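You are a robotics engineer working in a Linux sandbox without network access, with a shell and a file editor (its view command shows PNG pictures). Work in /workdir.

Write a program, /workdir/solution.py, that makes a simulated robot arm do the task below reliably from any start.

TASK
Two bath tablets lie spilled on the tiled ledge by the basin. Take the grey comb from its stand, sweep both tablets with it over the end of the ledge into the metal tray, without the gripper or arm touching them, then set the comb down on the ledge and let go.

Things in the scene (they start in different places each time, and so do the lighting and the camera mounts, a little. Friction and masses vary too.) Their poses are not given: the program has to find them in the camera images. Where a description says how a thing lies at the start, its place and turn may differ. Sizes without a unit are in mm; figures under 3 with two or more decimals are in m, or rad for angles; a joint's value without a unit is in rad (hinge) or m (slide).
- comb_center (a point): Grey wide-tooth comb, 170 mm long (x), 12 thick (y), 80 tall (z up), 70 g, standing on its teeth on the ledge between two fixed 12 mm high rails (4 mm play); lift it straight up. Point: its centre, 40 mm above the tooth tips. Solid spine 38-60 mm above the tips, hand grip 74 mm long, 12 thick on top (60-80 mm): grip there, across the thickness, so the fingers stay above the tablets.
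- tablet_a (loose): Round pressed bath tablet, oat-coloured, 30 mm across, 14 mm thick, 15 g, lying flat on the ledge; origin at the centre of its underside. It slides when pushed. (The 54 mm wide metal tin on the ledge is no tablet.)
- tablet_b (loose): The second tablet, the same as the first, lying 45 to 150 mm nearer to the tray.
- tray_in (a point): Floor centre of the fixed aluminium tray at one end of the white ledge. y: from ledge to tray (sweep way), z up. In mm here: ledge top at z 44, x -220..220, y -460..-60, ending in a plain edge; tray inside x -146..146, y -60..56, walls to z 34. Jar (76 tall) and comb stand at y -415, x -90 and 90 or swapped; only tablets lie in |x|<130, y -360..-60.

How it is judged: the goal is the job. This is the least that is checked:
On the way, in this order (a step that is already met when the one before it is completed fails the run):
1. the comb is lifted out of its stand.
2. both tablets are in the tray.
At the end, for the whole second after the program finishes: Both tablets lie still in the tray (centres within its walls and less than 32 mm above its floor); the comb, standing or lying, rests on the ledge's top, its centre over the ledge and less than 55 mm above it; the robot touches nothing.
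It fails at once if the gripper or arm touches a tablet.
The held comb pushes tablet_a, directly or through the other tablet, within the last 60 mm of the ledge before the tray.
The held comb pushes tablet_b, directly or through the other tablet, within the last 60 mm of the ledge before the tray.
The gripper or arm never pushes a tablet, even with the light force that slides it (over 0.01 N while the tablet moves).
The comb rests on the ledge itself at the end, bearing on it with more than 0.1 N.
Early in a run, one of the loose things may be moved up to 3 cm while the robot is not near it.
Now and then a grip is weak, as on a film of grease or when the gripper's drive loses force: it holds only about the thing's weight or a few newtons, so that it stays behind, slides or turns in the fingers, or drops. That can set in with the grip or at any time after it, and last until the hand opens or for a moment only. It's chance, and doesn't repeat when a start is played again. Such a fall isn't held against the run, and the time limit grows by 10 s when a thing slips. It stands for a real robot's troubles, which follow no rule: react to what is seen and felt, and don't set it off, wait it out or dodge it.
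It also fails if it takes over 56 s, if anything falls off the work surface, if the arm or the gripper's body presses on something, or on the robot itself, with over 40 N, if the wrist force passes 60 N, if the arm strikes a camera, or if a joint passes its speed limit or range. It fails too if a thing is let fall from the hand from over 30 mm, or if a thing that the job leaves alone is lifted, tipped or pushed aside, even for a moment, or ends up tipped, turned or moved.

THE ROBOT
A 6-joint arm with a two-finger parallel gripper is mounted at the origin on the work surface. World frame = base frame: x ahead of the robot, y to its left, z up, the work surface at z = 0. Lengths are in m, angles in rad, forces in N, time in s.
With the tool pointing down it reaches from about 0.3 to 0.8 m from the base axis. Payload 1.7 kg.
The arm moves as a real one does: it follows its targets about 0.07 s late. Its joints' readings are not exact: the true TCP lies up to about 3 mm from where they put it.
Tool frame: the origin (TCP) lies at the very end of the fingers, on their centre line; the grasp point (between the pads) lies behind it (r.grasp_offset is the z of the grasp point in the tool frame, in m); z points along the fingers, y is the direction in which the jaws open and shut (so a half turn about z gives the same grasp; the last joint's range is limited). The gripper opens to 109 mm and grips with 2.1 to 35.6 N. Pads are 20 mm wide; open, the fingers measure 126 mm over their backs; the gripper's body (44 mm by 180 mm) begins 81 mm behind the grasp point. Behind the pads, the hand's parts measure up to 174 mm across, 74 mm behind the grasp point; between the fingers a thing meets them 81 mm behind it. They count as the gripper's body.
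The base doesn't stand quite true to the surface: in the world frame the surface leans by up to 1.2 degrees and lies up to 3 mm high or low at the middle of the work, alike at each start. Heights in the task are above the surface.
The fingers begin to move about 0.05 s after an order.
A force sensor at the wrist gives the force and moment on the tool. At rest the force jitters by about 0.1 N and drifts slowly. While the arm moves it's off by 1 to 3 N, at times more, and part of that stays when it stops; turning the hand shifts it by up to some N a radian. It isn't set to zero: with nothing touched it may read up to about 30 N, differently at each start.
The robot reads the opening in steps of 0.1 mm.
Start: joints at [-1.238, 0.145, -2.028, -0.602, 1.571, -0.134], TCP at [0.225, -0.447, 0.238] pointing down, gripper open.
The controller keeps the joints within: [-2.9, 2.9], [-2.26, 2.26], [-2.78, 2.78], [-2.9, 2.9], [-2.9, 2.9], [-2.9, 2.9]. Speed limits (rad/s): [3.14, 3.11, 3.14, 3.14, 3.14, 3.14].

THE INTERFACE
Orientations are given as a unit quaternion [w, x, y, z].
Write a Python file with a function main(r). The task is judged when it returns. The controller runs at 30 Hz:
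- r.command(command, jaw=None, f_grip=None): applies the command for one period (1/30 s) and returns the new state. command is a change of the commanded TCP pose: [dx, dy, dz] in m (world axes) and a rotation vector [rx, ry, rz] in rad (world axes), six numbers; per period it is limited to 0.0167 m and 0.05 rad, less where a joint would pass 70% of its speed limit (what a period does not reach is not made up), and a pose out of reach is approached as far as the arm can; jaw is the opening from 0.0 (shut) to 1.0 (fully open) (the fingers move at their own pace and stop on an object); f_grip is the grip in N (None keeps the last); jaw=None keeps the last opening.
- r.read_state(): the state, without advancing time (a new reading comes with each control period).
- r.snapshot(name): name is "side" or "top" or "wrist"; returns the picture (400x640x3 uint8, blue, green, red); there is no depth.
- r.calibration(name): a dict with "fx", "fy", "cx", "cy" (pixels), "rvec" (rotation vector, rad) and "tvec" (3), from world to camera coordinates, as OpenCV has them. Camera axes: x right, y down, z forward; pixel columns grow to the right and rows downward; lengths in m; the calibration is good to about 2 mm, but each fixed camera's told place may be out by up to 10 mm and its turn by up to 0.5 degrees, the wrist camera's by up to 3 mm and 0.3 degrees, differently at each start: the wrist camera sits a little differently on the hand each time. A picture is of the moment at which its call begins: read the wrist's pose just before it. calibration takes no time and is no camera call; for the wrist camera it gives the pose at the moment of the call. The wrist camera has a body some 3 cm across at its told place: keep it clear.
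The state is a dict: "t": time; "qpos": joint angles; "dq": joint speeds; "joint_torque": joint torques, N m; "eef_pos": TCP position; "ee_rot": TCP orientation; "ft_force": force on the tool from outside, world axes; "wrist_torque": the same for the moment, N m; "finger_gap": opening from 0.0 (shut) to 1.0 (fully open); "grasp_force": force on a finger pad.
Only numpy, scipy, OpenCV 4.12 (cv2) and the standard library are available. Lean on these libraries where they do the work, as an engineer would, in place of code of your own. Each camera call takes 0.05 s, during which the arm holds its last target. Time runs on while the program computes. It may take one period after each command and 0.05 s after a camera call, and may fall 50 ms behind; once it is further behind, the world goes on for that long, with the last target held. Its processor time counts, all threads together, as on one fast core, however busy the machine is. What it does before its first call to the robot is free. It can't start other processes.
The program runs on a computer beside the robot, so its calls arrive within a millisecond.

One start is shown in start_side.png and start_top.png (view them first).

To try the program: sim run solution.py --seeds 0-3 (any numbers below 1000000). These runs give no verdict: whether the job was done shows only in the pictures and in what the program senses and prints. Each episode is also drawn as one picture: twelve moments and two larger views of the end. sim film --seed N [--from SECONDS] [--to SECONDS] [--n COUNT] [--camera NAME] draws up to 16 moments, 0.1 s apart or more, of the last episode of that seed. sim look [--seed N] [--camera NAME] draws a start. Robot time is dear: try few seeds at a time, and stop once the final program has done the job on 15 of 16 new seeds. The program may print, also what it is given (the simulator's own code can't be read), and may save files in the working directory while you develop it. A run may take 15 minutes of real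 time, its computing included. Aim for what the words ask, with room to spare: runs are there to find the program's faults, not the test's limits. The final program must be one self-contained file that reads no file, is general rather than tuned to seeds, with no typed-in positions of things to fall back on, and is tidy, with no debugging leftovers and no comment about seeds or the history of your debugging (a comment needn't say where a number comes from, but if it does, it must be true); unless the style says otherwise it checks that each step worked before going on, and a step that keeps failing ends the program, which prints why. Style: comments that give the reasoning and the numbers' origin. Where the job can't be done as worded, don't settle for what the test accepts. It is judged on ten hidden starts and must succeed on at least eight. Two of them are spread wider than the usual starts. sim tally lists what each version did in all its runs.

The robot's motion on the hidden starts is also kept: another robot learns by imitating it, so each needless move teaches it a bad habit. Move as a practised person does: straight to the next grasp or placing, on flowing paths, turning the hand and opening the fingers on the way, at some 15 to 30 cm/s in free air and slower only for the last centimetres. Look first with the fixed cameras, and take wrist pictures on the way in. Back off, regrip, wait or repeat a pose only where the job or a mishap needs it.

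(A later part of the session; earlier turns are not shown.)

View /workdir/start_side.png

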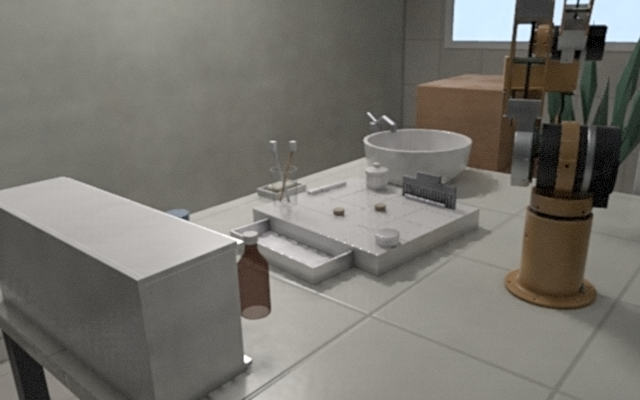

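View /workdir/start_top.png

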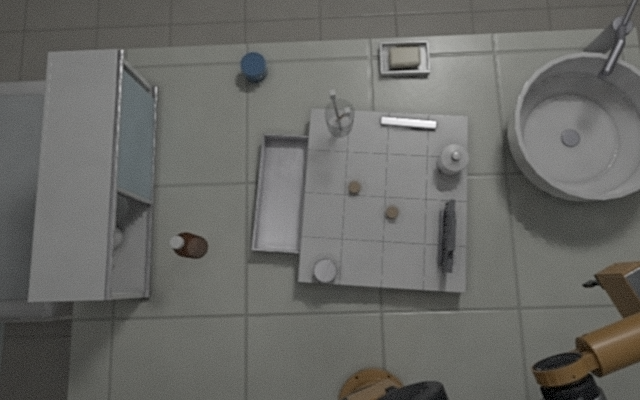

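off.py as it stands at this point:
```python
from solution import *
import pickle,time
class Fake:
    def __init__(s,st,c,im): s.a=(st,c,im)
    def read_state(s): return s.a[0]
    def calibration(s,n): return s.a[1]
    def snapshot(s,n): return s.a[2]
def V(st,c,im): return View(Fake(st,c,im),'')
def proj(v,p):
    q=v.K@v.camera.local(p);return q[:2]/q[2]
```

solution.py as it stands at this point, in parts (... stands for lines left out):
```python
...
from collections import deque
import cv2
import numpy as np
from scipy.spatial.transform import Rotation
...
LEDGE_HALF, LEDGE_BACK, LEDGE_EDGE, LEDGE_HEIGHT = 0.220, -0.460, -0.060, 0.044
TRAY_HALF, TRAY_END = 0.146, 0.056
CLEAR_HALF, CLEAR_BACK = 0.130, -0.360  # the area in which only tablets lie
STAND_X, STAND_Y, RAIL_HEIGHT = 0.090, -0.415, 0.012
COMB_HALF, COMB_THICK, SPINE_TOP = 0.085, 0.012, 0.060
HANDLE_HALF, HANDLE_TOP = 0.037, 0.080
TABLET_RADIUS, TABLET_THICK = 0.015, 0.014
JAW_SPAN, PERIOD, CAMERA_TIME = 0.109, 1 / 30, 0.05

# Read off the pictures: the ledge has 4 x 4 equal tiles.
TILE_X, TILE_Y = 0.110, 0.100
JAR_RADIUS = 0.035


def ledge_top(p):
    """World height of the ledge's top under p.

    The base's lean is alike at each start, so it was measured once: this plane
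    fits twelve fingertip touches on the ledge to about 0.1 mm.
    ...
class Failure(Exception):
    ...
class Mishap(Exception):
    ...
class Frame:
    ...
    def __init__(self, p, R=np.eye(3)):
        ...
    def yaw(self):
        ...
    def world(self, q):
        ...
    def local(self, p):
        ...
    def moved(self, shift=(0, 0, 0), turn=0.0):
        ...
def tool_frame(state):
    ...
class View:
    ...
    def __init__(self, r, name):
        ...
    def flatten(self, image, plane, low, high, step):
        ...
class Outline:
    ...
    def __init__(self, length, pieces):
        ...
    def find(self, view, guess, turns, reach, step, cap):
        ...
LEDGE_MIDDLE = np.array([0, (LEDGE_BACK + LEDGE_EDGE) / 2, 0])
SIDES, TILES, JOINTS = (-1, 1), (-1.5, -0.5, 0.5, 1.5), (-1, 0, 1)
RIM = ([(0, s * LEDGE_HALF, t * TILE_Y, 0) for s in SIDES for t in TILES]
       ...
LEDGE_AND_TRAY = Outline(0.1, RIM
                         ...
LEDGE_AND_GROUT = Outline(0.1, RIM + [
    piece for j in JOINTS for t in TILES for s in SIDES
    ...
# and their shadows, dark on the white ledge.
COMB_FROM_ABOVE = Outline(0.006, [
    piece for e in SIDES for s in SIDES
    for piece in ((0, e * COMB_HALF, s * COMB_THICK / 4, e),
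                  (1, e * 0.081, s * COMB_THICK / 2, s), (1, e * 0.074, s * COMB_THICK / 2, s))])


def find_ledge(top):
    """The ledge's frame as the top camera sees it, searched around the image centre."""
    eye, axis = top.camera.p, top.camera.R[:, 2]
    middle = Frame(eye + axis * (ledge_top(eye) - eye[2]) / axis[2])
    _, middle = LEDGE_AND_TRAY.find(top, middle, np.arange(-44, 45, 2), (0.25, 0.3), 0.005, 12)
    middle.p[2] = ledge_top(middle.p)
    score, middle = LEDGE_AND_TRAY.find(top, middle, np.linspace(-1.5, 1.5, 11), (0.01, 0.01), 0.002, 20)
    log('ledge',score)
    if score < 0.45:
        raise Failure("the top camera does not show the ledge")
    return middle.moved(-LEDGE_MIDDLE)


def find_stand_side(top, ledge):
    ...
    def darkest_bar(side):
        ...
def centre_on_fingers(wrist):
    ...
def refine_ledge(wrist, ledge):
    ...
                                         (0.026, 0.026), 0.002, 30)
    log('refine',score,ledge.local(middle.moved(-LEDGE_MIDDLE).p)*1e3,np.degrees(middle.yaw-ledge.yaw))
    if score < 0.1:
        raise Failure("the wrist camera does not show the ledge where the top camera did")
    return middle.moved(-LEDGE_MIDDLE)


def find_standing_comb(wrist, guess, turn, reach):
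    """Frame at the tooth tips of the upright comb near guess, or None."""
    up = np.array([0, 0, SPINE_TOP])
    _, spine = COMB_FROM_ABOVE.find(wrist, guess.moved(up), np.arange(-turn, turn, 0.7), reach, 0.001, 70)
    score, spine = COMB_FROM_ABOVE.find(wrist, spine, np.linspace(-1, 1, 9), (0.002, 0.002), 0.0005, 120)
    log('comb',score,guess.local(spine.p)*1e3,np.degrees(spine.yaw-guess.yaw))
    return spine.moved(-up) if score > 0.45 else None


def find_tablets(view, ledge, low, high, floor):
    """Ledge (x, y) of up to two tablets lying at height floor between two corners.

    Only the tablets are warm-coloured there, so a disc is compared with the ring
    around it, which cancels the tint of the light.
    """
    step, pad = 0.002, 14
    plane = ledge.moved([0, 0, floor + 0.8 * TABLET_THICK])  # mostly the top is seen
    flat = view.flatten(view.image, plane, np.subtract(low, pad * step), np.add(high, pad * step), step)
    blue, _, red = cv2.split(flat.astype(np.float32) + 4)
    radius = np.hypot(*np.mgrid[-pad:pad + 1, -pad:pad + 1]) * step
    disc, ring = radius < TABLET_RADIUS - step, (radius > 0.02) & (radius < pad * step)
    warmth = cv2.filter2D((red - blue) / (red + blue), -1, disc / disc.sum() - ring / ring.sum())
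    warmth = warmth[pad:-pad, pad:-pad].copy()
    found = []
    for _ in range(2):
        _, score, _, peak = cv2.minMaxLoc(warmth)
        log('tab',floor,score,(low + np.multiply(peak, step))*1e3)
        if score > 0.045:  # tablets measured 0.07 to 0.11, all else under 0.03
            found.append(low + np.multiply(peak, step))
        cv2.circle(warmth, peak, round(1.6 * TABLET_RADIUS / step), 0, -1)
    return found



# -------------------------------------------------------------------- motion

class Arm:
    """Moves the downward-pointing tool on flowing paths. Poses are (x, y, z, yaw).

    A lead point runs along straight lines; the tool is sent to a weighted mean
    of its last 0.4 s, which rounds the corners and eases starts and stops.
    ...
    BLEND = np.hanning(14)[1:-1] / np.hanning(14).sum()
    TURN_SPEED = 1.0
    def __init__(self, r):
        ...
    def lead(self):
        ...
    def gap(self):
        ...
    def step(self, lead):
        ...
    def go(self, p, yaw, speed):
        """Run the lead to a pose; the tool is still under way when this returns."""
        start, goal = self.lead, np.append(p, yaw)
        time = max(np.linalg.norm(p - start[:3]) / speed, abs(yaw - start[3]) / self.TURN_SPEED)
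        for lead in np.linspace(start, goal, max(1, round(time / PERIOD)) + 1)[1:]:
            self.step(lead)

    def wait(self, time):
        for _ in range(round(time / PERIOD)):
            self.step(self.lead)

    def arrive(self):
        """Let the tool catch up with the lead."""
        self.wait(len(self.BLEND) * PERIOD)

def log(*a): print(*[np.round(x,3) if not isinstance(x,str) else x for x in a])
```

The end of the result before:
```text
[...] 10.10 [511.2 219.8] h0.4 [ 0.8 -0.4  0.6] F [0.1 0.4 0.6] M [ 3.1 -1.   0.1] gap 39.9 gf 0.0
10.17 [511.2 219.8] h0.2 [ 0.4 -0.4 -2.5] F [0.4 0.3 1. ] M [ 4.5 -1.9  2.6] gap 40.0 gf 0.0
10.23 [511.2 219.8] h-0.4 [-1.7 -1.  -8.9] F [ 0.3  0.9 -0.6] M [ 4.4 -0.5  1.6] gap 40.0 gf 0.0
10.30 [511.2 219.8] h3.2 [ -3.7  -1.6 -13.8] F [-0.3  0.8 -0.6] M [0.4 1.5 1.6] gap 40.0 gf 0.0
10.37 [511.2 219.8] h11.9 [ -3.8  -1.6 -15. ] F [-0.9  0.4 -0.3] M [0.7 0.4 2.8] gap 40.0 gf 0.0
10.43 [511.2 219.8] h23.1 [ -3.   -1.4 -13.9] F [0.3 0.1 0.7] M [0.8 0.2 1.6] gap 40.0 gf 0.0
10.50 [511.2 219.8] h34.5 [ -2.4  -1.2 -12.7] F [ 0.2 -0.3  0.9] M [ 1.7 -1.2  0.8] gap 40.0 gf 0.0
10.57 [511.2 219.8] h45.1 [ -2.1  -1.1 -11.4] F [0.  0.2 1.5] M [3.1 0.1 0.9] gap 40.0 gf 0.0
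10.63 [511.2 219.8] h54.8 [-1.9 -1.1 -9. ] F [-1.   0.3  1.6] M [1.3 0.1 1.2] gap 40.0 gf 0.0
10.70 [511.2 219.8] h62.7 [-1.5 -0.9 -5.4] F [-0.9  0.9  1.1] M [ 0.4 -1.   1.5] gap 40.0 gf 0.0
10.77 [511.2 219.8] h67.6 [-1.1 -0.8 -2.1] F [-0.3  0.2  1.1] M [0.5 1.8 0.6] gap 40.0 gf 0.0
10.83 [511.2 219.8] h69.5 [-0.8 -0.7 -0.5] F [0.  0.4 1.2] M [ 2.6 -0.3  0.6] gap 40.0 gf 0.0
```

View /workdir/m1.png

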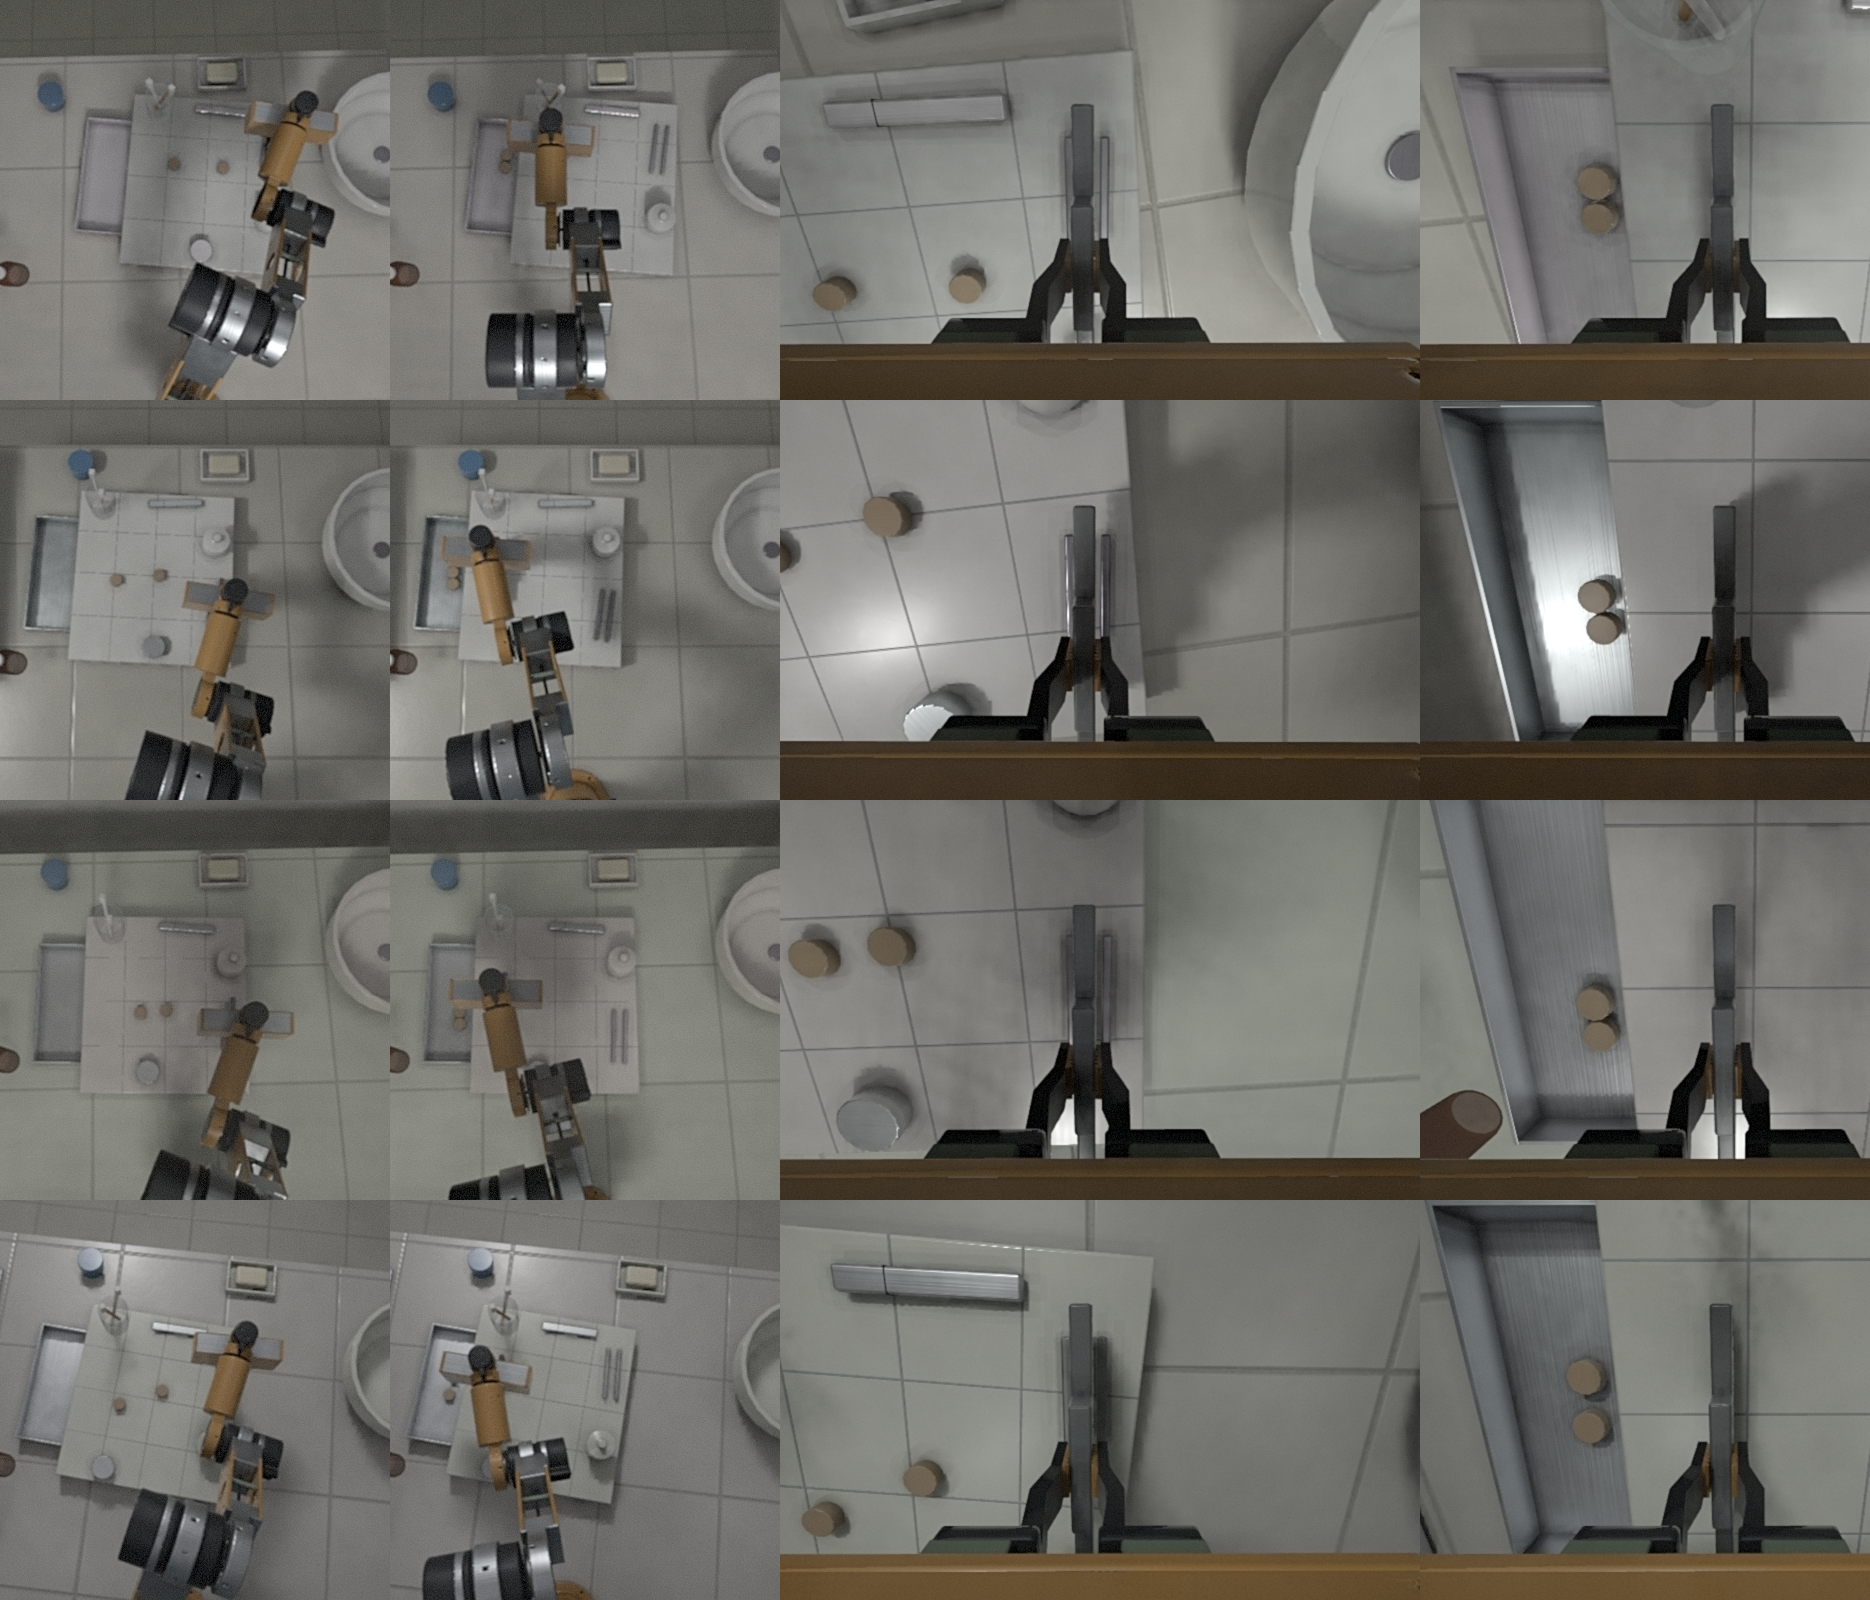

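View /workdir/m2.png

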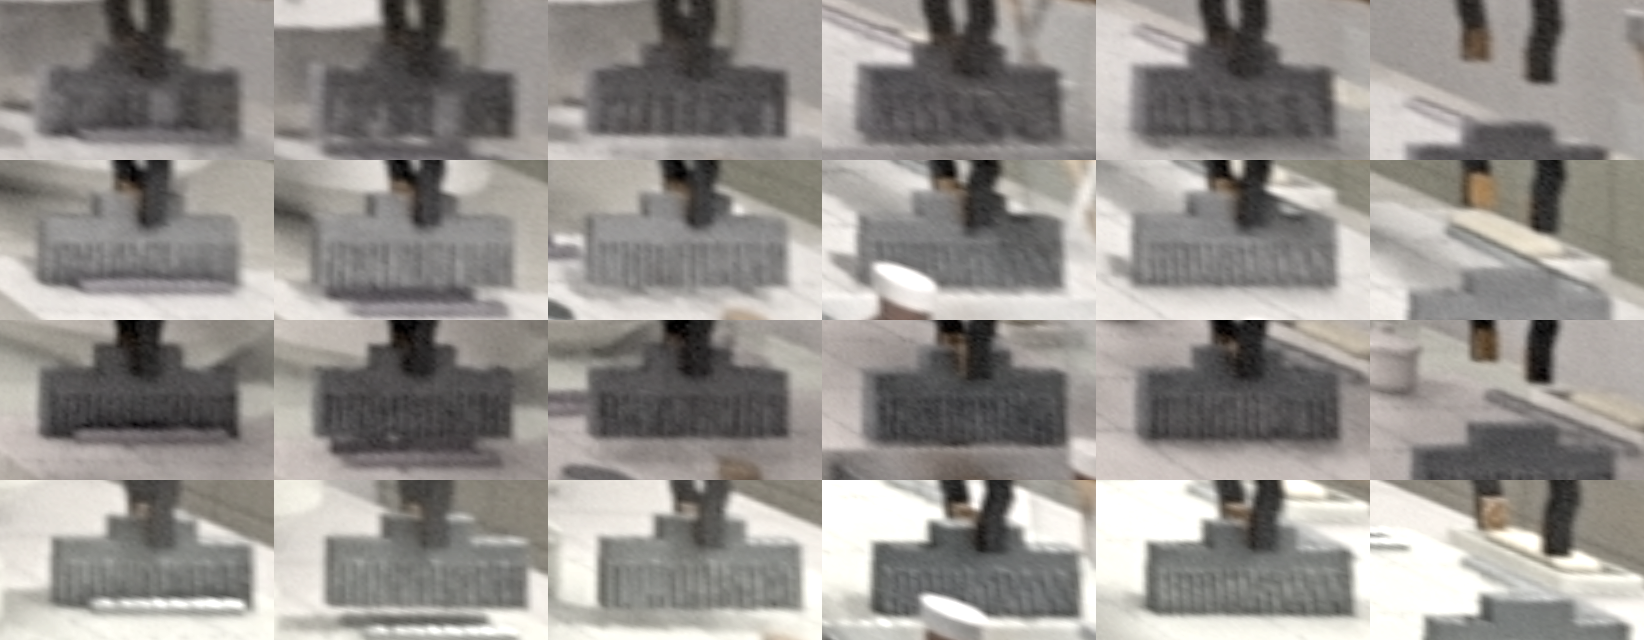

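```bash
cd /workdir; cat > a7.py <<'E'
from off import *
import solution,glob
solution.log=lambda *a:None
np.set_printoptions(precision=3,suppress=True,linewidth=200)
FACE=Outline(0.016,[p for s in SIDES for p in ([(0,s*.088,z,s) for z in(.02,.036,.052)]+[(0,s*.040,.071,s),(1,s*.029,.081,1)]+[(1,s*x,.061,1) for x in(.055,.075)]+[(1,s*.077,-.001,-1)])])
for f in glob.glob('data/r_*'):
    lg,pics=pickle.load(open(f,'rb'));print(f)
    g=np.array([s['grasp_force'] for _,s,_ in lg if 4<s['t']<8]);print('gf',g.min(),g.max())
    lt=find_ledge(V(*pics[0][1:]));l=refine_ledge(V(*pics[1][1:]),lt)
    for k,p in enumerate(pics):
        view=V(*p[1:])
        if p[0]=='side':
            g=Frame(view.tool.world([0,0,.055]),view.tool.R@[[1,0,0],[0,0,1],[0,-1,0]]);t=time.process_time()
            s,F=FACE.find(view,g,np.arange(-8,9),(.035,.03),.001,30);print('   side',round(s,2),g.local(F.p)*1e3,np.degrees(Frame([0,0,0],g.R.T@F.R).yaw).round(),round(time.process_time()-t,3));continue
        ledge=lt if p[0]=='top' else l;low=(-.14,-.37);high=(.14,.05)
        step, pad = 0.002, 14
        flat = view.flatten(view.image, ledge.moved([0,0,.011]), np.subtract(low, pad * step), np.add(high, pad * step), step)
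        blue, _, red = cv2.split(flat.astype(np.float32) + 4)
        radius = np.hypot(*np.mgrid[-pad:pad + 1, -pad:pad + 1]) * step
        disc, ring = radius < TABLET_RADIUS - step, (radius > 0.02) & (radius < pad * step)
        w=cv2.blur((red - blue) / (red + blue),(3,3))
        S = cv2.filter2D(w, -1, disc / disc.sum() - ring / ring.sum())[pad:-pad, pad:-pad].copy()
        o=[]
        for _ in range(8):
            _, sc, _, pk = cv2.minMaxLoc(S)
            if sc<.04:break
            P=w[pk[1]:pk[1]+29,pk[0]:pk[0]+29];cv2.circle(S,pk,12,0,-1)
            o.append('(%d,%d s%.2f mx%.2f n%.2f)'%(*((low+np.multiply(pk,step))*1e3),sc,P[radius<.018].max(),np.corrcoef(P[radius<.028],(radius<.015)[radius<.028])[0,1]))
        if p[0]=='top' or k in(1,4,12,15):print(k,p[0],*o)
E
python3 a7.py
```

```text
data/r_028408.pkl
gf 3.408540040254593 15.000134241417982
0 top (21,-276 s0.09 mx0.13 n0.90) (-30,-180 s0.08 mx0.13 n0.90)
1 wrist (-12,-344 s0.14 mx0.39 n0.52) (-132,-229 s0.13 mx0.35 n0.40) (-132,-260 s0.12 mx0.35 n0.35) (23,-276 s0.11 mx0.14 n0.89) (-26,-180 s0.11 mx0.15 n0.83) (-134,-288 s0.11 mx0.36 n0.34) (-138,-12 s0.10 mx0.35 n0.28) (-136,20 s0.10 mx0.34 n0.26)
2 top (21,-276 s0.08 mx0.13 n0.90) (-30,-180 s0.08 mx0.12 n0.90) (122,-350 s0.07 mx0.13 n0.59)
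   side 0.98 [10.514 -9.563  0.   ] -3.0 0.013
4 wrist (25,-276 s0.12 mx0.15 n0.83) (-30,-370 s0.10 mx0.36 n0.26) (-46,-231 s0.08 mx0.34 n0.26) (-42,-284 s0.08 mx0.35 n0.25) (-44,-256 s0.08 mx0.34 n0.24) (-40,-308 s0.07 mx0.35 n0.23) (-36,-332 s0.07 mx0.36 n0.21) (-50,-208 s0.07 mx0.34 n0.27)
   side 0.87 [11.679 -9.413  0.   ] -2.0 0.013
   side 0.97 [11.713 -8.414  0.   ] -2.0 0.013
   side 0.98 [ 14.502 -14.515  -0.   ] -2.0 0.013
   side 0.97 [ 13.503 -14.48    0.   ] -2.0 0.013
12 wrist (-4,-41 s0.13 mx0.14 n0.88) (34,-41 s0.12 mx0.14 n0.86) (-132,-341 s0.10 mx0.36 n0.30) (-132,-292 s0.10 mx0.37 n0.29) (-132,-266 s0.10 mx0.36 n0.29) (-132,-236 s0.10 mx0.36 n0.29) (-134,-316 s0.10 mx0.37 n0.31) (-128,-83 s0.10 mx0.35 n0.27)
13 top (30,-124 s0.17 mx0.64 n0.47) (15,-87 s0.14 mx0.57 n0.44) (-122,-133 s0.12 mx0.35 n0.39) (-138,-163 s0.12 mx0.42 n0.45) (-104,-180 s0.12 mx0.33 n0.38) (-24,-97 s0.11 mx0.35 n0.35) (-34,-29 s0.10 mx0.12 n0.89) (-88,-122 s0.10 mx0.34 n0.34)
   side 0.38 [ 13.01  -28.978  -0.   ] -4.0 0.013
15 wrist (-84,-89 s0.15 mx0.33 n0.53) (-8,-35 s0.13 mx0.14 n0.90) (32,-37 s0.13 mx0.14 n0.90) (-88,-176 s0.11 mx0.31 n0.48) (-60,-93 s0.10 mx0.32 n0.37) (-64,-174 s0.08 mx0.30 n0.39)
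data/r_076818.pkl
gf 14.996974691748619 15.000237487256527
0 top (35,-182 s0.10 mx0.13 n0.90) (35,-304 s0.09 mx0.12 n0.90)
1 wrist (35,-180 s0.12 mx0.14 n0.87) (34,-300 s0.11 mx0.13 n0.91) (-132,-85 s0.08 mx0.33 n0.30) (-138,-320 s0.08 mx0.31 n0.32) (-10,-341 s0.08 mx0.17 n0.62) (-136,-286 s0.08 mx0.32 n0.30) (-138,-346 s0.08 mx0.29 n0.31) (-132,-111 s0.08 mx0.34 n0.28)
2 top (35,-182 s0.10 mx0.13 n0.90) (35,-304 s0.09 mx0.12 n0.90) (140,-366 s0.07 mx0.19 n0.37)
   side 0.83 [  1.686 -18.032   0.   ] -1.0 0.013
4 wrist (37,-182 s0.11 mx0.15 n0.76) (37,-302 s0.11 mx0.14 n0.86) (-18,-366 s0.08 mx0.29 n0.34) (-10,-248 s0.08 mx0.29 n0.30) (-12,-284 s0.08 mx0.30 n0.32) (-8,-212 s0.08 mx0.29 n0.30) (-14,-322 s0.07 mx0.30 n0.31) (4,-60 s0.06 mx0.26 n0.24)
   side 0.71 [  2.72 -16.05  -0.  ] -1.0 0.013
   side 0.89 [  1. -15.   0.] -0.0 0.013
   side 0.94 [ -1. -17.  -0.] 0.0 0.014
   side 0.96 [  0. -13.  -0.] -0.0 0.013
12 wrist (-82,-128 s0.10 mx0.31 n0.35) (43,-45 s0.09 mx0.14 n0.64) (69,-47 s0.09 mx0.14 n0.65) (-82,-370 s0.09 mx0.31 n0.34) (-82,14 s0.09 mx0.30 n0.30) (-82,-12 s0.08 mx0.31 n0.31) (-82,40 s0.08 mx0.31 n0.30) (-82,-344 s0.08 mx0.30 n0.31)
13 top (-102,-161 s0.19 mx0.38 n0.56) (-126,-163 s0.14 mx0.33 n0.47) (90,-124 s0.13 mx0.64 n0.40) (-46,-178 s0.13 mx0.34 n0.41) (94,-161 s0.12 mx0.62 n0.38) (-50,-131 s0.12 mx0.34 n0.41) (-78,-156 s0.12 mx0.38 n0.37) (75,-231 s0.10 mx0.18 n0.58)
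   side 0.31 [-38.     18.895  -0.   ] 8.0 0.013
15 wrist (68,-41 s0.09 mx0.14 n0.67) (39,-41 s0.09 mx0.14 n0.68) (-140,-66 s0.09 mx0.31 n0.32) (-140,-370 s0.08 mx0.31 n0.33) (-26,-93 s0.08 mx0.18 n0.59) (-140,-344 s0.08 mx0.30 n0.32) (-140,-124 s0.08 mx0.27 n0.34) (-140,-91 s0.08 mx0.29 n0.31)
data/r_064276.pkl
gf 14.99927752185613 15.013353936374187
0 top (-16,-165 s0.09 mx0.14 n0.90) (0,-272 s0.09 mx0.14 n0.89)
1 wrist (-20,-172 s0.11 mx0.16 n0.85) (-2,-276 s0.11 mx0.14 n0.92)
2 top (-16,-167 s0.09 mx0.14 n0.90) (2,-274 s0.09 mx0.13 n0.90) (-26,-341 s0.06 mx0.14 n0.51) (-64,-344 s0.06 mx0.14 n0.51) (-72,-370 s0.05 mx0.11 n0.45)
   side 0.78 [ 1. -3. -0.] -0.0 0.013
4 wrist (-2,-278 s0.11 mx0.15 n0.87)
   side 0.7 [ 1.209 -5.961 -0.   ] 2.0 0.013
   side 0.91 [ 0.93  -4.017  0.   ] -1.0 0.013
   side 0.89 [-1.07  -3.982 -0.   ] -1.0 0.013
   side 0.94 [-0.052 -3.     0.   ] -1.0 0.013
12 wrist (-124,16 s0.12 mx0.36 n0.32) (-126,-330 s0.11 mx0.37 n0.36) (-126,-370 s0.11 mx0.37 n0.36) (-124,-128 s0.11 mx0.35 n0.35) (-122,-8 s0.11 mx0.36 n0.30) (-124,-274 s0.10 mx0.35 n0.33) (-122,-163 s0.10 mx0.35 n0.34) (-122,-57 s0.10 mx0.35 n0.34)
13 top (-140,-161 s0.14 mx0.43 n0.43) (60,-126 s0.14 mx0.35 n0.42) (-94,-172 s0.12 mx0.34 n0.38) (37,-135 s0.11 mx0.49 n0.35) (32,-87 s0.09 mx0.49 n0.45) (5,-148 s0.09 mx0.37 n0.37) (-32,-158 s0.09 mx0.34 n0.31) (-70,-165 s0.09 mx0.35 n0.32)
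   side 0.35 [ 5.603 29.624  0.   ] -5.0 0.013
15 wrist (-68,-93 s0.11 mx0.29 n0.52) (-82,-176 s0.09 mx0.27 n0.44) (-10,-43 s0.09 mx0.16 n0.68) (-92,-91 s0.08 mx0.28 n0.38) (13,-41 s0.08 mx0.16 n0.60) (-58,-174 s0.07 mx0.25 n0.41)
data/r_070055.pkl
gf 14.999599512666464 15.00611124560237
0 top (-22,-264 s0.07 mx0.12 n0.91) (-30,-201 s0.07 mx0.12 n0.90)
1 wrist (-22,-264 s0.12 mx0.15 n0.91) (-30,-201 s0.12 mx0.15 n0.88)
2 top (-30,-201 s0.07 mx0.13 n0.90) (-22,-264 s0.07 mx0.12 n0.91) (-38,-348 s0.05 mx0.14 n0.51) (-64,-348 s0.05 mx0.14 n0.49)
   side 0.97 [ 1.947  3.034 -0.   ] 1.0 0.013
4 wrist (-22,-264 s0.12 mx0.15 n0.87) (-28,-206 s0.09 mx0.15 n0.63) (-30,-182 s0.07 mx0.15 n0.50) (-20,49 s0.07 mx0.15 n0.50) (-22,-6 s0.07 mx0.15 n0.50) (-26,-122 s0.07 mx0.15 n0.50) (-24,-64 s0.07 mx0.15 n0.50) (-28,-146 s0.07 mx0.15 n0.49)
   side 0.95 [1. 2. 0.] -0.0 0.014
   side 0.95 [ 2.035  1.965 -0.   ] -1.0 0.013
   side 0.93 [ 4. -2. -0.] -0.0 0.013
   side 0.93 [3. 1. 0.] -0.0 0.013
12 wrist (-10,-43 s0.10 mx0.18 n0.66) (-34,-45 s0.09 mx0.18 n0.60) (-68,-122 s0.08 mx0.29 n0.38) (-74,-156 s0.06 mx0.25 n0.39)
13 top (5,-137 s0.11 mx0.41 n0.44) (-2,-95 s0.11 mx0.30 n0.49) (-50,-103 s0.09 mx0.30 n0.35) (-140,-178 s0.09 mx0.28 n0.38) (-56,-31 s0.08 mx0.13 n0.65) (-140,-126 s0.08 mx0.29 n0.32) (-116,-120 s0.07 mx0.30 n0.30) (-14,-31 s0.07 mx0.15 n0.55)
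   side 0.36 [-37.844  24.976  -0.   ] 8.0 0.013
15 wrist (-100,-91 s0.12 mx0.30 n0.52) (-112,-178 s0.11 mx0.30 n0.49) (-14,-39 s0.11 mx0.19 n0.66) (-38,-41 s0.09 mx0.19 n0.61) (-88,-176 s0.07 mx0.29 n0.36) (-124,-87 s0.06 mx0.29 n0.29) (-76,-93 s0.04 mx0.24 n0.23)
```

```bash
cd /workdir; python3 - <<'E'
s=open('solution.py').read()
s=s.replace('''JAW_SPAN, PERIOD, CAMERA_TIME = 0.109, 1 / 30, 0.05
''','''JAW_SPAN, PERIOD = 0.109, 1 / 30
TOUCHING = TABLET_RADIUS + COMB_THICK / 2  # comb centre to the centre of a pushed tablet
''')
s=s.replace('''JAR_RADIUS = 0.035
''','''
# Fingertips above the tooth tips: the pads' middle, 11.5 mm higher, is on the hand
# grip, and the comb can slide 28 mm before it leaves the fingers.
HOLD = 0.052
GRIP_FORCE = 15.0   # some 20 times the comb's weight, yet it slides before a knock gets hard
LOOSE_FORCE = 3.0   # still carries the comb, but lets it settle level on the ledge
OPEN_GAP = 0.050    # 19 mm to either side of the comb
LOOK = 0.135        # fingertip height from which the wrist camera sees the whole comb
# Heights of the tooth tips above the ledge.
LIFT = RAIL_HEIGHT + 0.022  # well clear of the rails and the tablets
PAST_RAILS = RAIL_HEIGHT + 0.008
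SKIM = 0.005        # below the tablets' middle, above the arm's tracking error
# The sweep ends with a tablet's centre 10 mm past the edge and the comb still over
# the ledge, so that it cannot slip into the tray.
SWEEP_END = LEDGE_EDGE + 0.010 - TOUCHING
REST_Y = LEDGE_EDGE - 0.075  # from here even a toppling comb would stay on the ledge
FREE_SPEED, CARRY_SPEED, SWEEP_SPEED, NEAR_SPEED = 0.28, 0.18, 0.13, 0.11
BUMP_FORCE = 8.0    # well above the sensor's 1 to 3 N of error in motion
ATTEMPTS = 5
''')
s=s.replace('''

def find_ledge(top):''','''# The comb's face from the side, y up from the tips. Seen at a slant, its thickness
# widens it by about 3 mm at the ends and 1 mm above and below.
COMB_FACE = Outline(0.016, [
    piece for s in SIDES
    for piece in (*[(0, s * (COMB_HALF + 0.003), y, s) for y in (0.020, 0.036, 0.052)],
                  *[(1, s * x, SPINE_TOP + 0.001, 1) for x in (0.055, 0.075)],
                  (0, s * (HANDLE_HALF + 0.003), 0.071, s),
                  (1, s * 0.029, HANDLE_TOP + 0.001, 1), (1, s * 0.077, -0.001, -1))])


def find_ledge(top):''')
a=s.index('def find_tablets');b=s.index('# -------------------------------------------------------------------- motion')
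s=s[:a]+'''def find_held_comb(side):
    """Heights of the held comb's two ends relative to the hand, or None if unclear.

    They include the side camera's own error, so only their change has a meaning.
    """
    face = Frame(side.tool.world([0, 0, HOLD]), side.tool.R @ [[1, 0, 0], [0, 0, 1], [0, -1, 0]])
    score, comb = COMB_FACE.find(side, face, np.arange(-18, 19, 1.5), (0.03, 0.045), 0.001, 30)
    log('held',score,np.array([face.local(comb.world([s * COMB_HALF, 0, 0]))[1] for s in SIDES])*1e3)
    if score < 0.55:  # measured 0.7 and more on the comb, under 0.4 without it
        return None
    return np.array([face.local(comb.world([s * COMB_HALF, 0, 0]))[1] for s in SIDES])


# Where tablets are looked for: two corners and the height of the floor.
ON_LEDGE = ((-CLEAR_HALF, CLEAR_BACK), (CLEAR_HALF, LEDGE_EDGE), 0.0)
IN_TRAY = ((-TRAY_HALF, LEDGE_EDGE), (TRAY_HALF, TRAY_END), -LEDGE_HEIGHT)


def find_tablets(view, ledge, area):
    """Ledge (x, y) of up to two tablets in an area.

    They are warmer in colour than ledge and tray; comparing a disc with the ring
    around it cancels the tint of the light.
    """
    low, high, floor = area
    step, pad = 0.002, 14
    plane = ledge.moved([0, 0, floor + 0.8 * TABLET_THICK])  # mostly the top is seen
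    flat = view.flatten(view.image, plane, np.subtract(low, pad * step), np.add(high, pad * step), step)
    blue, _, red = cv2.split(flat.astype(np.float32) + 4)
    warmth = cv2.blur((red - blue) / (red + blue), (3, 3))
    radius = np.hypot(*np.mgrid[-pad:pad + 1, -pad:pad + 1]) * step
    disc, near = radius < TABLET_RADIUS, radius < pad * step
    ring = near & (radius > TABLET_RADIUS + 0.005)
    contrast = cv2.filter2D(warmth, -1, disc / disc.sum() - ring / ring.sum())[pad:-pad, pad:-pad].copy()
    spots = []
    while True:
        _, best, _, (col, row) = cv2.minMaxLoc(contrast)
        if best < 0.04:  # tablets measured 0.07 and more, bare ledge and tray under 0.03
            break
        cv2.circle(contrast, (col, row), round(1.6 * TABLET_RADIUS / step), 0, -1)
        patch = warmth[row:row + 2 * pad + 1, col:col + 2 * pad + 1]
        roundness = np.corrcoef(patch[near], disc[near])[0, 1]
        if roundness > 0.55 and patch[disc].max() < 0.27:  # the robot's orange is warmer
            spots.append((roundness, np.add(low, (col * step, row * step))))
    # Measured roundness: 0.9 for a lone tablet, 0.6 to 0.7 for two that touch, and
    # up to 0.6 for lone bits of the gripper.
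    spots.sort(key=lambda spot: -spot[0])
    log('tab',floor,*[np.r_[n,p*1e3] for n,p in spots])
    return [p for roundness, p in spots
            if roundness > 0.7 or sum(np.linalg.norm(p - q) < 0.04 for _, q in spots) > 1][:2]


'''+s[b:]
a=s.index('def log(')
s=s[:a]+'''    def halt(self):
        """Drop the rest of the path and stay where the tool is."""
        self.guard = None
        self.trail.extend([np.append(self.state["eef_pos"], self.sent[3])] * len(self.BLEND))


# ----------------------------------------------------------------------- job

class Job:
    """The steps of the task, and what is known of the scene between them."""

    def __init__(self, r):
        self.r = r
        top = View(r, "top")
        # Each camera keeps its own frame of the ledge, so that its calibration error
        # drops out of ledge coordinates. The hand moves in the wrist camera's.
        self.ledge = self.ledge_in_top = find_ledge(top)
        self.tablets = find_tablets(top, self.ledge, ON_LEDGE)
        if len(self.tablets) < 2:
            raise Failure("the top camera does not show two tablets on the ledge")
        self.stand = np.array([find_stand_side(top, self.ledge) * STAND_X, STAND_Y])
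        self.arm = Arm(r)
        self.free_force = self.arm.state["ft_force"]
        self.held_ends = None

    def point(self, x, y, height):
        """World point at a height above the ledge."""
        p = self.ledge.world([x, y, 0])
        return np.array([p[0], p[1], ledge_top(p) + height])

    def place(self):
        """Ledge x, y and tooth tip height of a comb seated in the fingers."""
        p = self.arm.state["eef_pos"]
        return (*self.ledge.local(p)[:2], p[2] - ledge_top(p) - HOLD)

    def carry(self, x, y, height, speed, yaw=None):
        self.arm.go(self.point(x, y, height + HOLD), self.ledge.yaw if yaw is None else yaw, speed)

    # Guards, run after each control period.

    def feel_bump(self):
        if np.linalg.norm(self.arm.state["ft_force"] - self.free_force) > BUMP_FORCE:
            raise Mishap("unexpected contact")

    def feel_comb(self):
        if abs(self.arm.gap - COMB_THICK) > 0.003:
            raise Mishap("the comb is not flat between the fingers")

    def feel_firm_grip(self):
        self.feel_comb()
        self.feel_bump()
        if self.arm.state["grasp_force"] < GRIP_FORCE / 2:
            raise Mishap("the grip is weak")

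    # Steps.

    def reach_comb(self, x, y, yaw, reach):
        """Come down around the comb, which stands within reach of ledge (x, y)."""
        arm = self.arm
        arm.jaw = OPEN_GAP
        if self.place()[2] + HOLD > LOOK:
            # From above, the picture is taken in passing, as the path bends down.
            arm.go(self.point(x, y, LOOK + 0.04), yaw, FREE_SPEED)
            arm.go(self.point(x, y, LOOK), yaw, SWEEP_SPEED)
        else:
            arm.go(self.point(x, y, LOOK), yaw, CARRY_SPEED)
            arm.arrive()
        wrist = View(self.r, "wrist")
        centre_on_fingers(wrist)
        self.ledge = refine_ledge(wrist, self.ledge)
        guess = Frame(self.point(x, y, 0)).moved(turn=yaw)
        comb = find_standing_comb(wrist, guess, reach)
        if comb is None:
            raise Failure("no upright comb is in sight, and a fallen one cannot be gripped across its thickness")
        x, y, _ = self.ledge.local(comb.p)
        if y < STAND_Y + 0.02:
            self.stand = np.array([x, y])
        self.free_force, arm.guard = arm.state["ft_force"], self.feel_bump
        arm.go(self.point(x, y, HANDLE_TOP + 0.015), comb.yaw, SWEEP_SPEED)
        self.carry(x, y, 0, NEAR_SPEED, comb.yaw)
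        arm.wait(0.25)  # the tool covers the rest before the fingers have closed

    def grip_comb(self):
        """Close on the comb, looking at the tablets meanwhile: one may have been moved."""
        arm = self.arm
        arm.jaw, arm.grip, arm.guard = 0.0, GRIP_FORCE, None
        arm.wait(0.15)
        seen = find_tablets(View(self.r, "top"), self.ledge_in_top, ON_LEDGE)
        if len(seen) >= len(self.tablets):
            self.tablets = seen
        elif seen:  # the arm hides the other one
            self.tablets = [seen[0], max(self.tablets, key=lambda p: np.linalg.norm(p - seen[0]))]
        arm.wait(0.6, until=lambda: arm.state["grasp_force"] > 0.9 * GRIP_FORCE)
        self.free_force = arm.state["ft_force"]
        self.feel_firm_grip()
        self.held_ends = find_held_comb(View(self.r, "side"))

    def lift_comb(self):
        """Lift straight up, and see that the comb came along before going sideways."""
        x, y, _ = self.ledge.local(self.arm.lead[:3])
        self.carry(x, y, LIFT, NEAR_SPEED, self.arm.lead[3])
        self.arm.wait(0.2)
        if self.held_ends is not None:
            ends = find_held_comb(View(self.r, "side"))
            # 10 mm is above the fit's scatter and still clears the rails.
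            if ends is not None and np.max(self.held_ends - ends) > 0.010:
                raise Mishap("the comb slid in the fingers")

    def sweep(self):
        """Bring the comb behind the tablets and push them over the edge."""
        self.arm.guard = self.feel_firm_grip
        rear = min(self.tablets, key=lambda p: p[1])
        middle = np.mean(self.tablets, axis=0)[0]
        # Tablets too far apart for the comb go one by one, the rear one first.
        lane = middle if abs(rear[0] - middle) < COMB_HALF - 0.02 else rear[0]
        lane = np.clip(lane, COMB_HALF - CLEAR_HALF, CLEAR_HALF - COMB_HALF)
        # Be down 25 mm behind the tablet; nearer, down to 5 mm, to stay in the clear area.
        touch = rear[1] - TOUCHING
        clear = CLEAR_BACK + COMB_THICK / 2
        start = np.clip(clear, touch - 0.025, touch - 0.005)
        x, y, _ = self.place()
        if y < STAND_Y + 0.02:
            self.lift_comb()
            # The jar is some 50 mm from the comb's end: go mostly forward until past it.
            self.carry(x + np.clip(lane - x, -0.025, 0.025), min(clear, start), PAST_RAILS, CARRY_SPEED)
            self.carry(lane, start, SKIM, CARRY_SPEED)
        elif y > rear[1] or (y > start and abs(rear[0] - x) > COMB_HALF - 0.015):
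            self.lift_comb()
            self.carry(lane, start - 0.005, LIFT, CARRY_SPEED)
            self.carry(lane, start - 0.005, SKIM, NEAR_SPEED)
        elif y < start:
            self.carry(x, y, SKIM, NEAR_SPEED)
            self.carry(lane, start, SKIM, CARRY_SPEED)
        else:  # taking up a sweep that was under way
            self.carry(x, y, SKIM, NEAR_SPEED)
        self.carry(lane, SWEEP_END, SKIM, SWEEP_SPEED)
        self.arm.arrive()

    def lower_comb(self, x, y):
        """Stand the comb on the ledge, loosely held so that it levels itself."""
        arm = self.arm
        arm.grip, arm.guard = LOOSE_FORCE, None
        self.carry(x, y, -0.001, 0.04, arm.lead[3])

        def down():
            # The height alone will do for a grip too weak to pass on any force.
            height = self.place()[2]
            pressing = arm.state["ft_force"][2] - self.free_force[2] > 3.0
            return height < 0 or (pressing and height < SKIM)
        arm.wait(0.25)
        arm.wait(0.8, until=down)
        log('down',self.place()[2]*1e3,arm.state["ft_force"]-self.free_force)
        if self.place()[2] > SKIM:
            raise Failure("something is under the comb, so it cannot be set down")

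    def draw_back(self):
        """Come back from the edge and stand the comb on the ledge, still held."""
        self.arm.guard = self.feel_comb
        x = self.ledge.local(self.arm.lead[:3])[0]
        self.carry(x, REST_Y, SKIM + 0.003, CARRY_SPEED)
        self.lower_comb(x, REST_Y)

    def count_tablets(self):
        """Note the tablets still on the ledge; return how many are seen in the tray."""
        wrist = View(self.r, "wrist")
        in_tray = len(find_tablets(wrist, self.ledge, IN_TRAY))
        self.tablets = []
        if in_tray < 2:
            top = View(self.r, "top")
            in_tray = max(in_tray, len(find_tablets(top, self.ledge_in_top, IN_TRAY)))
            self.tablets = (find_tablets(wrist, self.ledge, ON_LEDGE)
                            or find_tablets(top, self.ledge_in_top, ON_LEDGE))[:2 - in_tray]
        return in_tray

    def regain_comb(self):
        """After a mishap, get the comb standing on the ledge between open fingers."""
        arm = self.arm
        x, y, height = self.place()
        # The tablets that the comb has reached have come along with it.
        self.tablets = [np.array([tx, max(ty, y + TOUCHING) if abs(tx - x) < COMB_HALF and height < TABLET_THICK
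                                  else ty]) for tx, ty in self.tablets]
        if not COMB_THICK / 2 < arm.gap < 2 * COMB_THICK:
            self.reach_comb(x, y, arm.lead[3], (0.06, 0.06))
            return
        # Stand it down between the rails or well before them, never on one.
        if y < self.stand[1] + 0.010:
            x, y = self.stand
        else:
            y = np.clip(y, CLEAR_BACK, SWEEP_END - 0.005)
        self.carry(x, y, height, NEAR_SPEED, arm.lead[3])
        self.lower_comb(x, y)
        # Opening ends a weak grip; 5 mm to a side still keeps the comb from toppling.
        arm.jaw = COMB_THICK + 0.010
        arm.wait(0.35)

    def release_comb(self):
        """Let go, rise clear and see that the comb stayed."""
        arm = self.arm
        x, y, _ = self.place()
        arm.jaw = OPEN_GAP
        if not arm.wait(1.0, until=lambda: arm.gap > COMB_THICK + 0.008):
            raise Failure("the fingers do not open")
        arm.go(self.point(x, y, LOOK), self.ledge.yaw, CARRY_SPEED)
        arm.arrive()
        guess = Frame(self.point(x, y, 0), self.ledge.R)
        if find_standing_comb(View(self.r, "wrist"), guess, (0.03, 0.015)) is None:
            print("The comb was let go on the ledge, but is not seen standing there.")

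    def run(self):
        self.reach_comb(*self.stand, self.ledge.yaw, (0.045, 0.025))
        upset = False
        for _ in range(ATTEMPTS):
            try:
                if upset:
                    self.regain_comb()
                upset = False
                self.grip_comb()
                self.sweep()
                self.draw_back()
            except Mishap as mishap:
                print(f"At {self.arm.state['t']:.1f} s: {mishap}; gripping anew.")
                self.arm.halt()
                upset = True
                continue
            in_tray = self.count_tablets()
            if not self.tablets:
                self.release_comb()
                if in_tray < 2 and self.count_tablets() < 2:
                    raise Failure("the ledge looked clear, but two tablets are not seen in the tray")
                return
        raise Failure(f"the tablets were not swept in {ATTEMPTS} attempts")


def main(r):
    try:
        Job(r).run()
    except (Failure, Mishap) as reason:
        print(f"Stopped: {reason}.")
    else:
        print("Done: both tablets are in the tray and the comb is on the ledge.")


'''+s[a:]
s=s.replace('''    def wait(self, time):
        for _ in range(round(time / PERIOD)):
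            self.step(self.lead)
''','''    def wait(self, time, until=lambda: False):
        """Hold the lead still for a time, or until a condition holds; tell if it does."""
        for _ in range(round(time / PERIOD)):
            if until():
                break
            self.step(self.lead)
        return until()
''')
s=s.replace("def find_standing_comb(wrist, guess, turn, reach)","def find_standing_comb(wrist, guess, reach)").replace("np.arange(-turn, turn, 0.7)","np.arange(-16, 16, 0.7)")
open('solution.py','w').write(s)
E
cp solution.py work.py
cat > build.sh <<'E'
# work.py carries log() lines; solution.py is the same without them
grep -v -E '^\s*(def )?log\(' work.py | sed -e :a -e '/^\n*$/{$d;N;ba' -e '}' > solution.py
cat work.py harness.py $1 > dev.py
E
sh build.sh; sim run dev.py --seeds 8-13
```

```text
seed 8: ran (9.92 s)
  peaks (forces smoothed over 0.04 s; joint_speed as a share of its limit): {'wrist_N': 6.02, 'joint_speed': 0.23}
  printed:
    ledge 0.953
    tab 0.0 [   0.905  -28.    -190.   ] [   0.9    8.  -276. ]
    bar -1 0.643
    bar 1 0.01
    finger 1.003
    refine 0.548 [-1.871  7.993  0.   ] 0.4
    comb 0.773 [ 3.976 -1.09  60.   ] -1.05
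    tab 0.0 [   0.906  -28.    -190.   ] [   0.904    8.    -276.   ]
    held 0.801 [3. 3.]
    held 0.716 [1. 1.]
    down 1.255 [-2.349  0.298  7.018]
    tab -0.044 [  0.755   4.    -26.   ] [  0.728 -30.    -22.   ]
    comb 0.895 [-0.498 -0.999 60.   ] -0.15
    Done: both tablets are in the tray and the comb is on the ledge.
    tag 058869
seed 9: ran (10.38 s)
  peaks (forces smoothed over 0.04 s; joint_speed as a share of its limit): {'wrist_N': 3.16, 'joint_speed': 0.19}
  printed:
    ledge 0.835
    tab 0.0 [   0.9   24.  -162. ] [   0.899   18.    -294.   ]
    bar -1 0.569
    bar 1 0.037
    refine 0.493 [-7.759 -8.048  0.   ] 0.4
    comb 0.757 [ 4.026  4.477 60.   ] 6.4
    tab 0.0 [   0.899   18.    -294.   ] [   0.896   24.    -162.   ] [   0.596  -52.    -360.   ] [   0.56  -78.   -360.  ]
    held 0.628 [-21.95 -26.4 ]
    held 0.61 [-26. -26.]
    down 0.765 [-0.719  0.685  5.091]
    tab -0.044
    tab -0.044 [  0.64  10.   -26.  ]
    tab 0.0
    tab 0.0
    comb 0.796 [-1.495 -3.005 60.   ] -0.15
    tab -0.044 [  0.774  42.    -24.   ] [  0.735   8.    -24.   ]
    Done: both tablets are in the tray and the comb is on the ledge.
    tag 078317
seed 10: ran (10.83 s)
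  peaks (forces smoothed over 0.04 s; joint_speed as a share of its limit): {'wrist_N': 4.28, 'joint_speed': 0.2}
  printed:
    ledge 0.932
    tab 0.0 [   0.903   20.    -302.   ] [   0.9   28.  -196. ]
    bar -1 0.074
    bar 1 0.659
    finger 0.176
    refine 0.601 [ 4. -2.  0.] 0.0
    comb 0.707 [ 1.059  5.112 60.   ] 5.0
    tab 0.0 [   0.902   28.    -196.   ] [   0.899   20.    -302.   ]
    held 0.491 [-15.854 -11.404]
    down 0.276 [-0.707  0.34   4.304]
    tab -0.044 [  0.759  50.    -26.   ] [  0.699  18.    -26.   ]
    comb 0.819 [-0.501  0.499 60.   ] 0.1
    Done: both tablets are in the tray and the comb is on the ledge.
    tag 047837
seed 11: ran (10.18 s)
  peaks (forces smoothed over 0.04 s; joint_speed as a share of its limit): {'wrist_N': 5.95, 'joint_speed': 0.22}
  printed:
    ledge 0.915
    tab 0.0 [   0.901    2.    -266.   ] [   0.895  -22.    -184.   ]
    bar -1 0.542
    bar 1 0.015
    refine 0.481 [10. -4.  0.] 0.0
    comb 0.699 [-3.484  6.318 60.   ] -5.05
    tab 0.0 [   0.902    2.    -266.   ] [   0.9  -22.  -184. ]
    held 0.879 [-3.648  0.802]
    held 0.953 [-3. -3.]
    down 1.371 [-1.554  0.891  7.17 ]
    tab -0.044 [  0.695 -26.    -22.   ] [  0.672   2.    -20.   ]
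    comb 0.869 [ 1.005 -3.007 60.   ] -0.15
    Done: both tablets are in the tray and the comb is on the ledge.
    tag 090526
seed 12: ran (10.35 s)
  peaks (forces smoothed over 0.04 s; joint_speed as a share of its limit): {'wrist_N': 1.75, 'joint_speed': 0.2}
  printed:
    ledge 0.945
    tab 0.0 [   0.907   36.    -164.   ] [   0.903   34.    -296.   ]
    bar -1 -0.092
    bar 1 0.37
    finger 31.881
    refine 0.556 [ 4. -8.  0.] 0.0
    comb 0.94 [ 4.269  2.603 60.   ] -5.5
    tab 0.0 [   0.903   36.    -296.   ] [   0.901   36.    -164.   ]
    held 0.976 [-4.113 -8.563]
    held 0.961 [-5. -5.]
    down -0.012 [0.074 0.172 0.002]
    tab -0.044 [ 0.707 36.     4.   ] [  0.696  36.    -28.   ]
    comb 0.932 [ 2.e-03 -1.e+00  6.e+01] -0.15
    Done: both tablets are in the tray and the comb is on the ledge.
    tag 082355
seed 13: ran (12.98 s)
  peaks (forces smoothed over 0.04 s; joint_speed as a share of its limit): {'wrist_N': 5.37, 'joint_speed': 0.26}
  printed:
    ledge 0.838
    tab 0.0 [   0.903   22.    -162.   ] [   0.901  -32.    -266.   ]
    bar -1 0.01
    bar 1 0.565
    refine 0.614 [-11.731 -12.076   0.   ] 0.4
    comb 0.907 [ 4.634  4.979 60.   ] -6.65
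    tab 0.0 [   0.898   22.    -162.   ] [   0.893  -32.    -268.   ]
    held 0.55 [ -9.666 -14.116]
    held 0.533 [ -6.667 -11.117]
    At 4.6 s: the grip is weak; gripping anew.
    down 2.316 [-0.673 -0.37   6.185]
    tab 0.0 [   0.902   22.    -162.   ] [   0.896  -32.    -266.   ]
    held 0.705 [ -3.174 -12.071]
    down -0.018 [-0.298 -0.196 -0.393]
    tab -0.044 [  0.917  20.    -16.   ] [  0.909 -26.    -14.   ]
    comb 0.939 [ 6.0e-03 -3.5e+00  6.0e+01] 0.1
    Done: both tablets are in the tray and the comb is on the ledge.
    tag 096646
seed 8 drawn, picture: /workdir/pics/film_21_8.png
seed 9 drawn, picture: /workdir/pics/film_21_9.png
seed 10 drawn, picture: /workdir/pics/film_21_10.png
seed 11 drawn, picture: /workdir/pics/film_21_11.png
seed 12 drawn, picture: /workdir/pics/film_21_12.png
seed 13 drawn, picture: /workdir/pics/film_21_13.png
6 run
```

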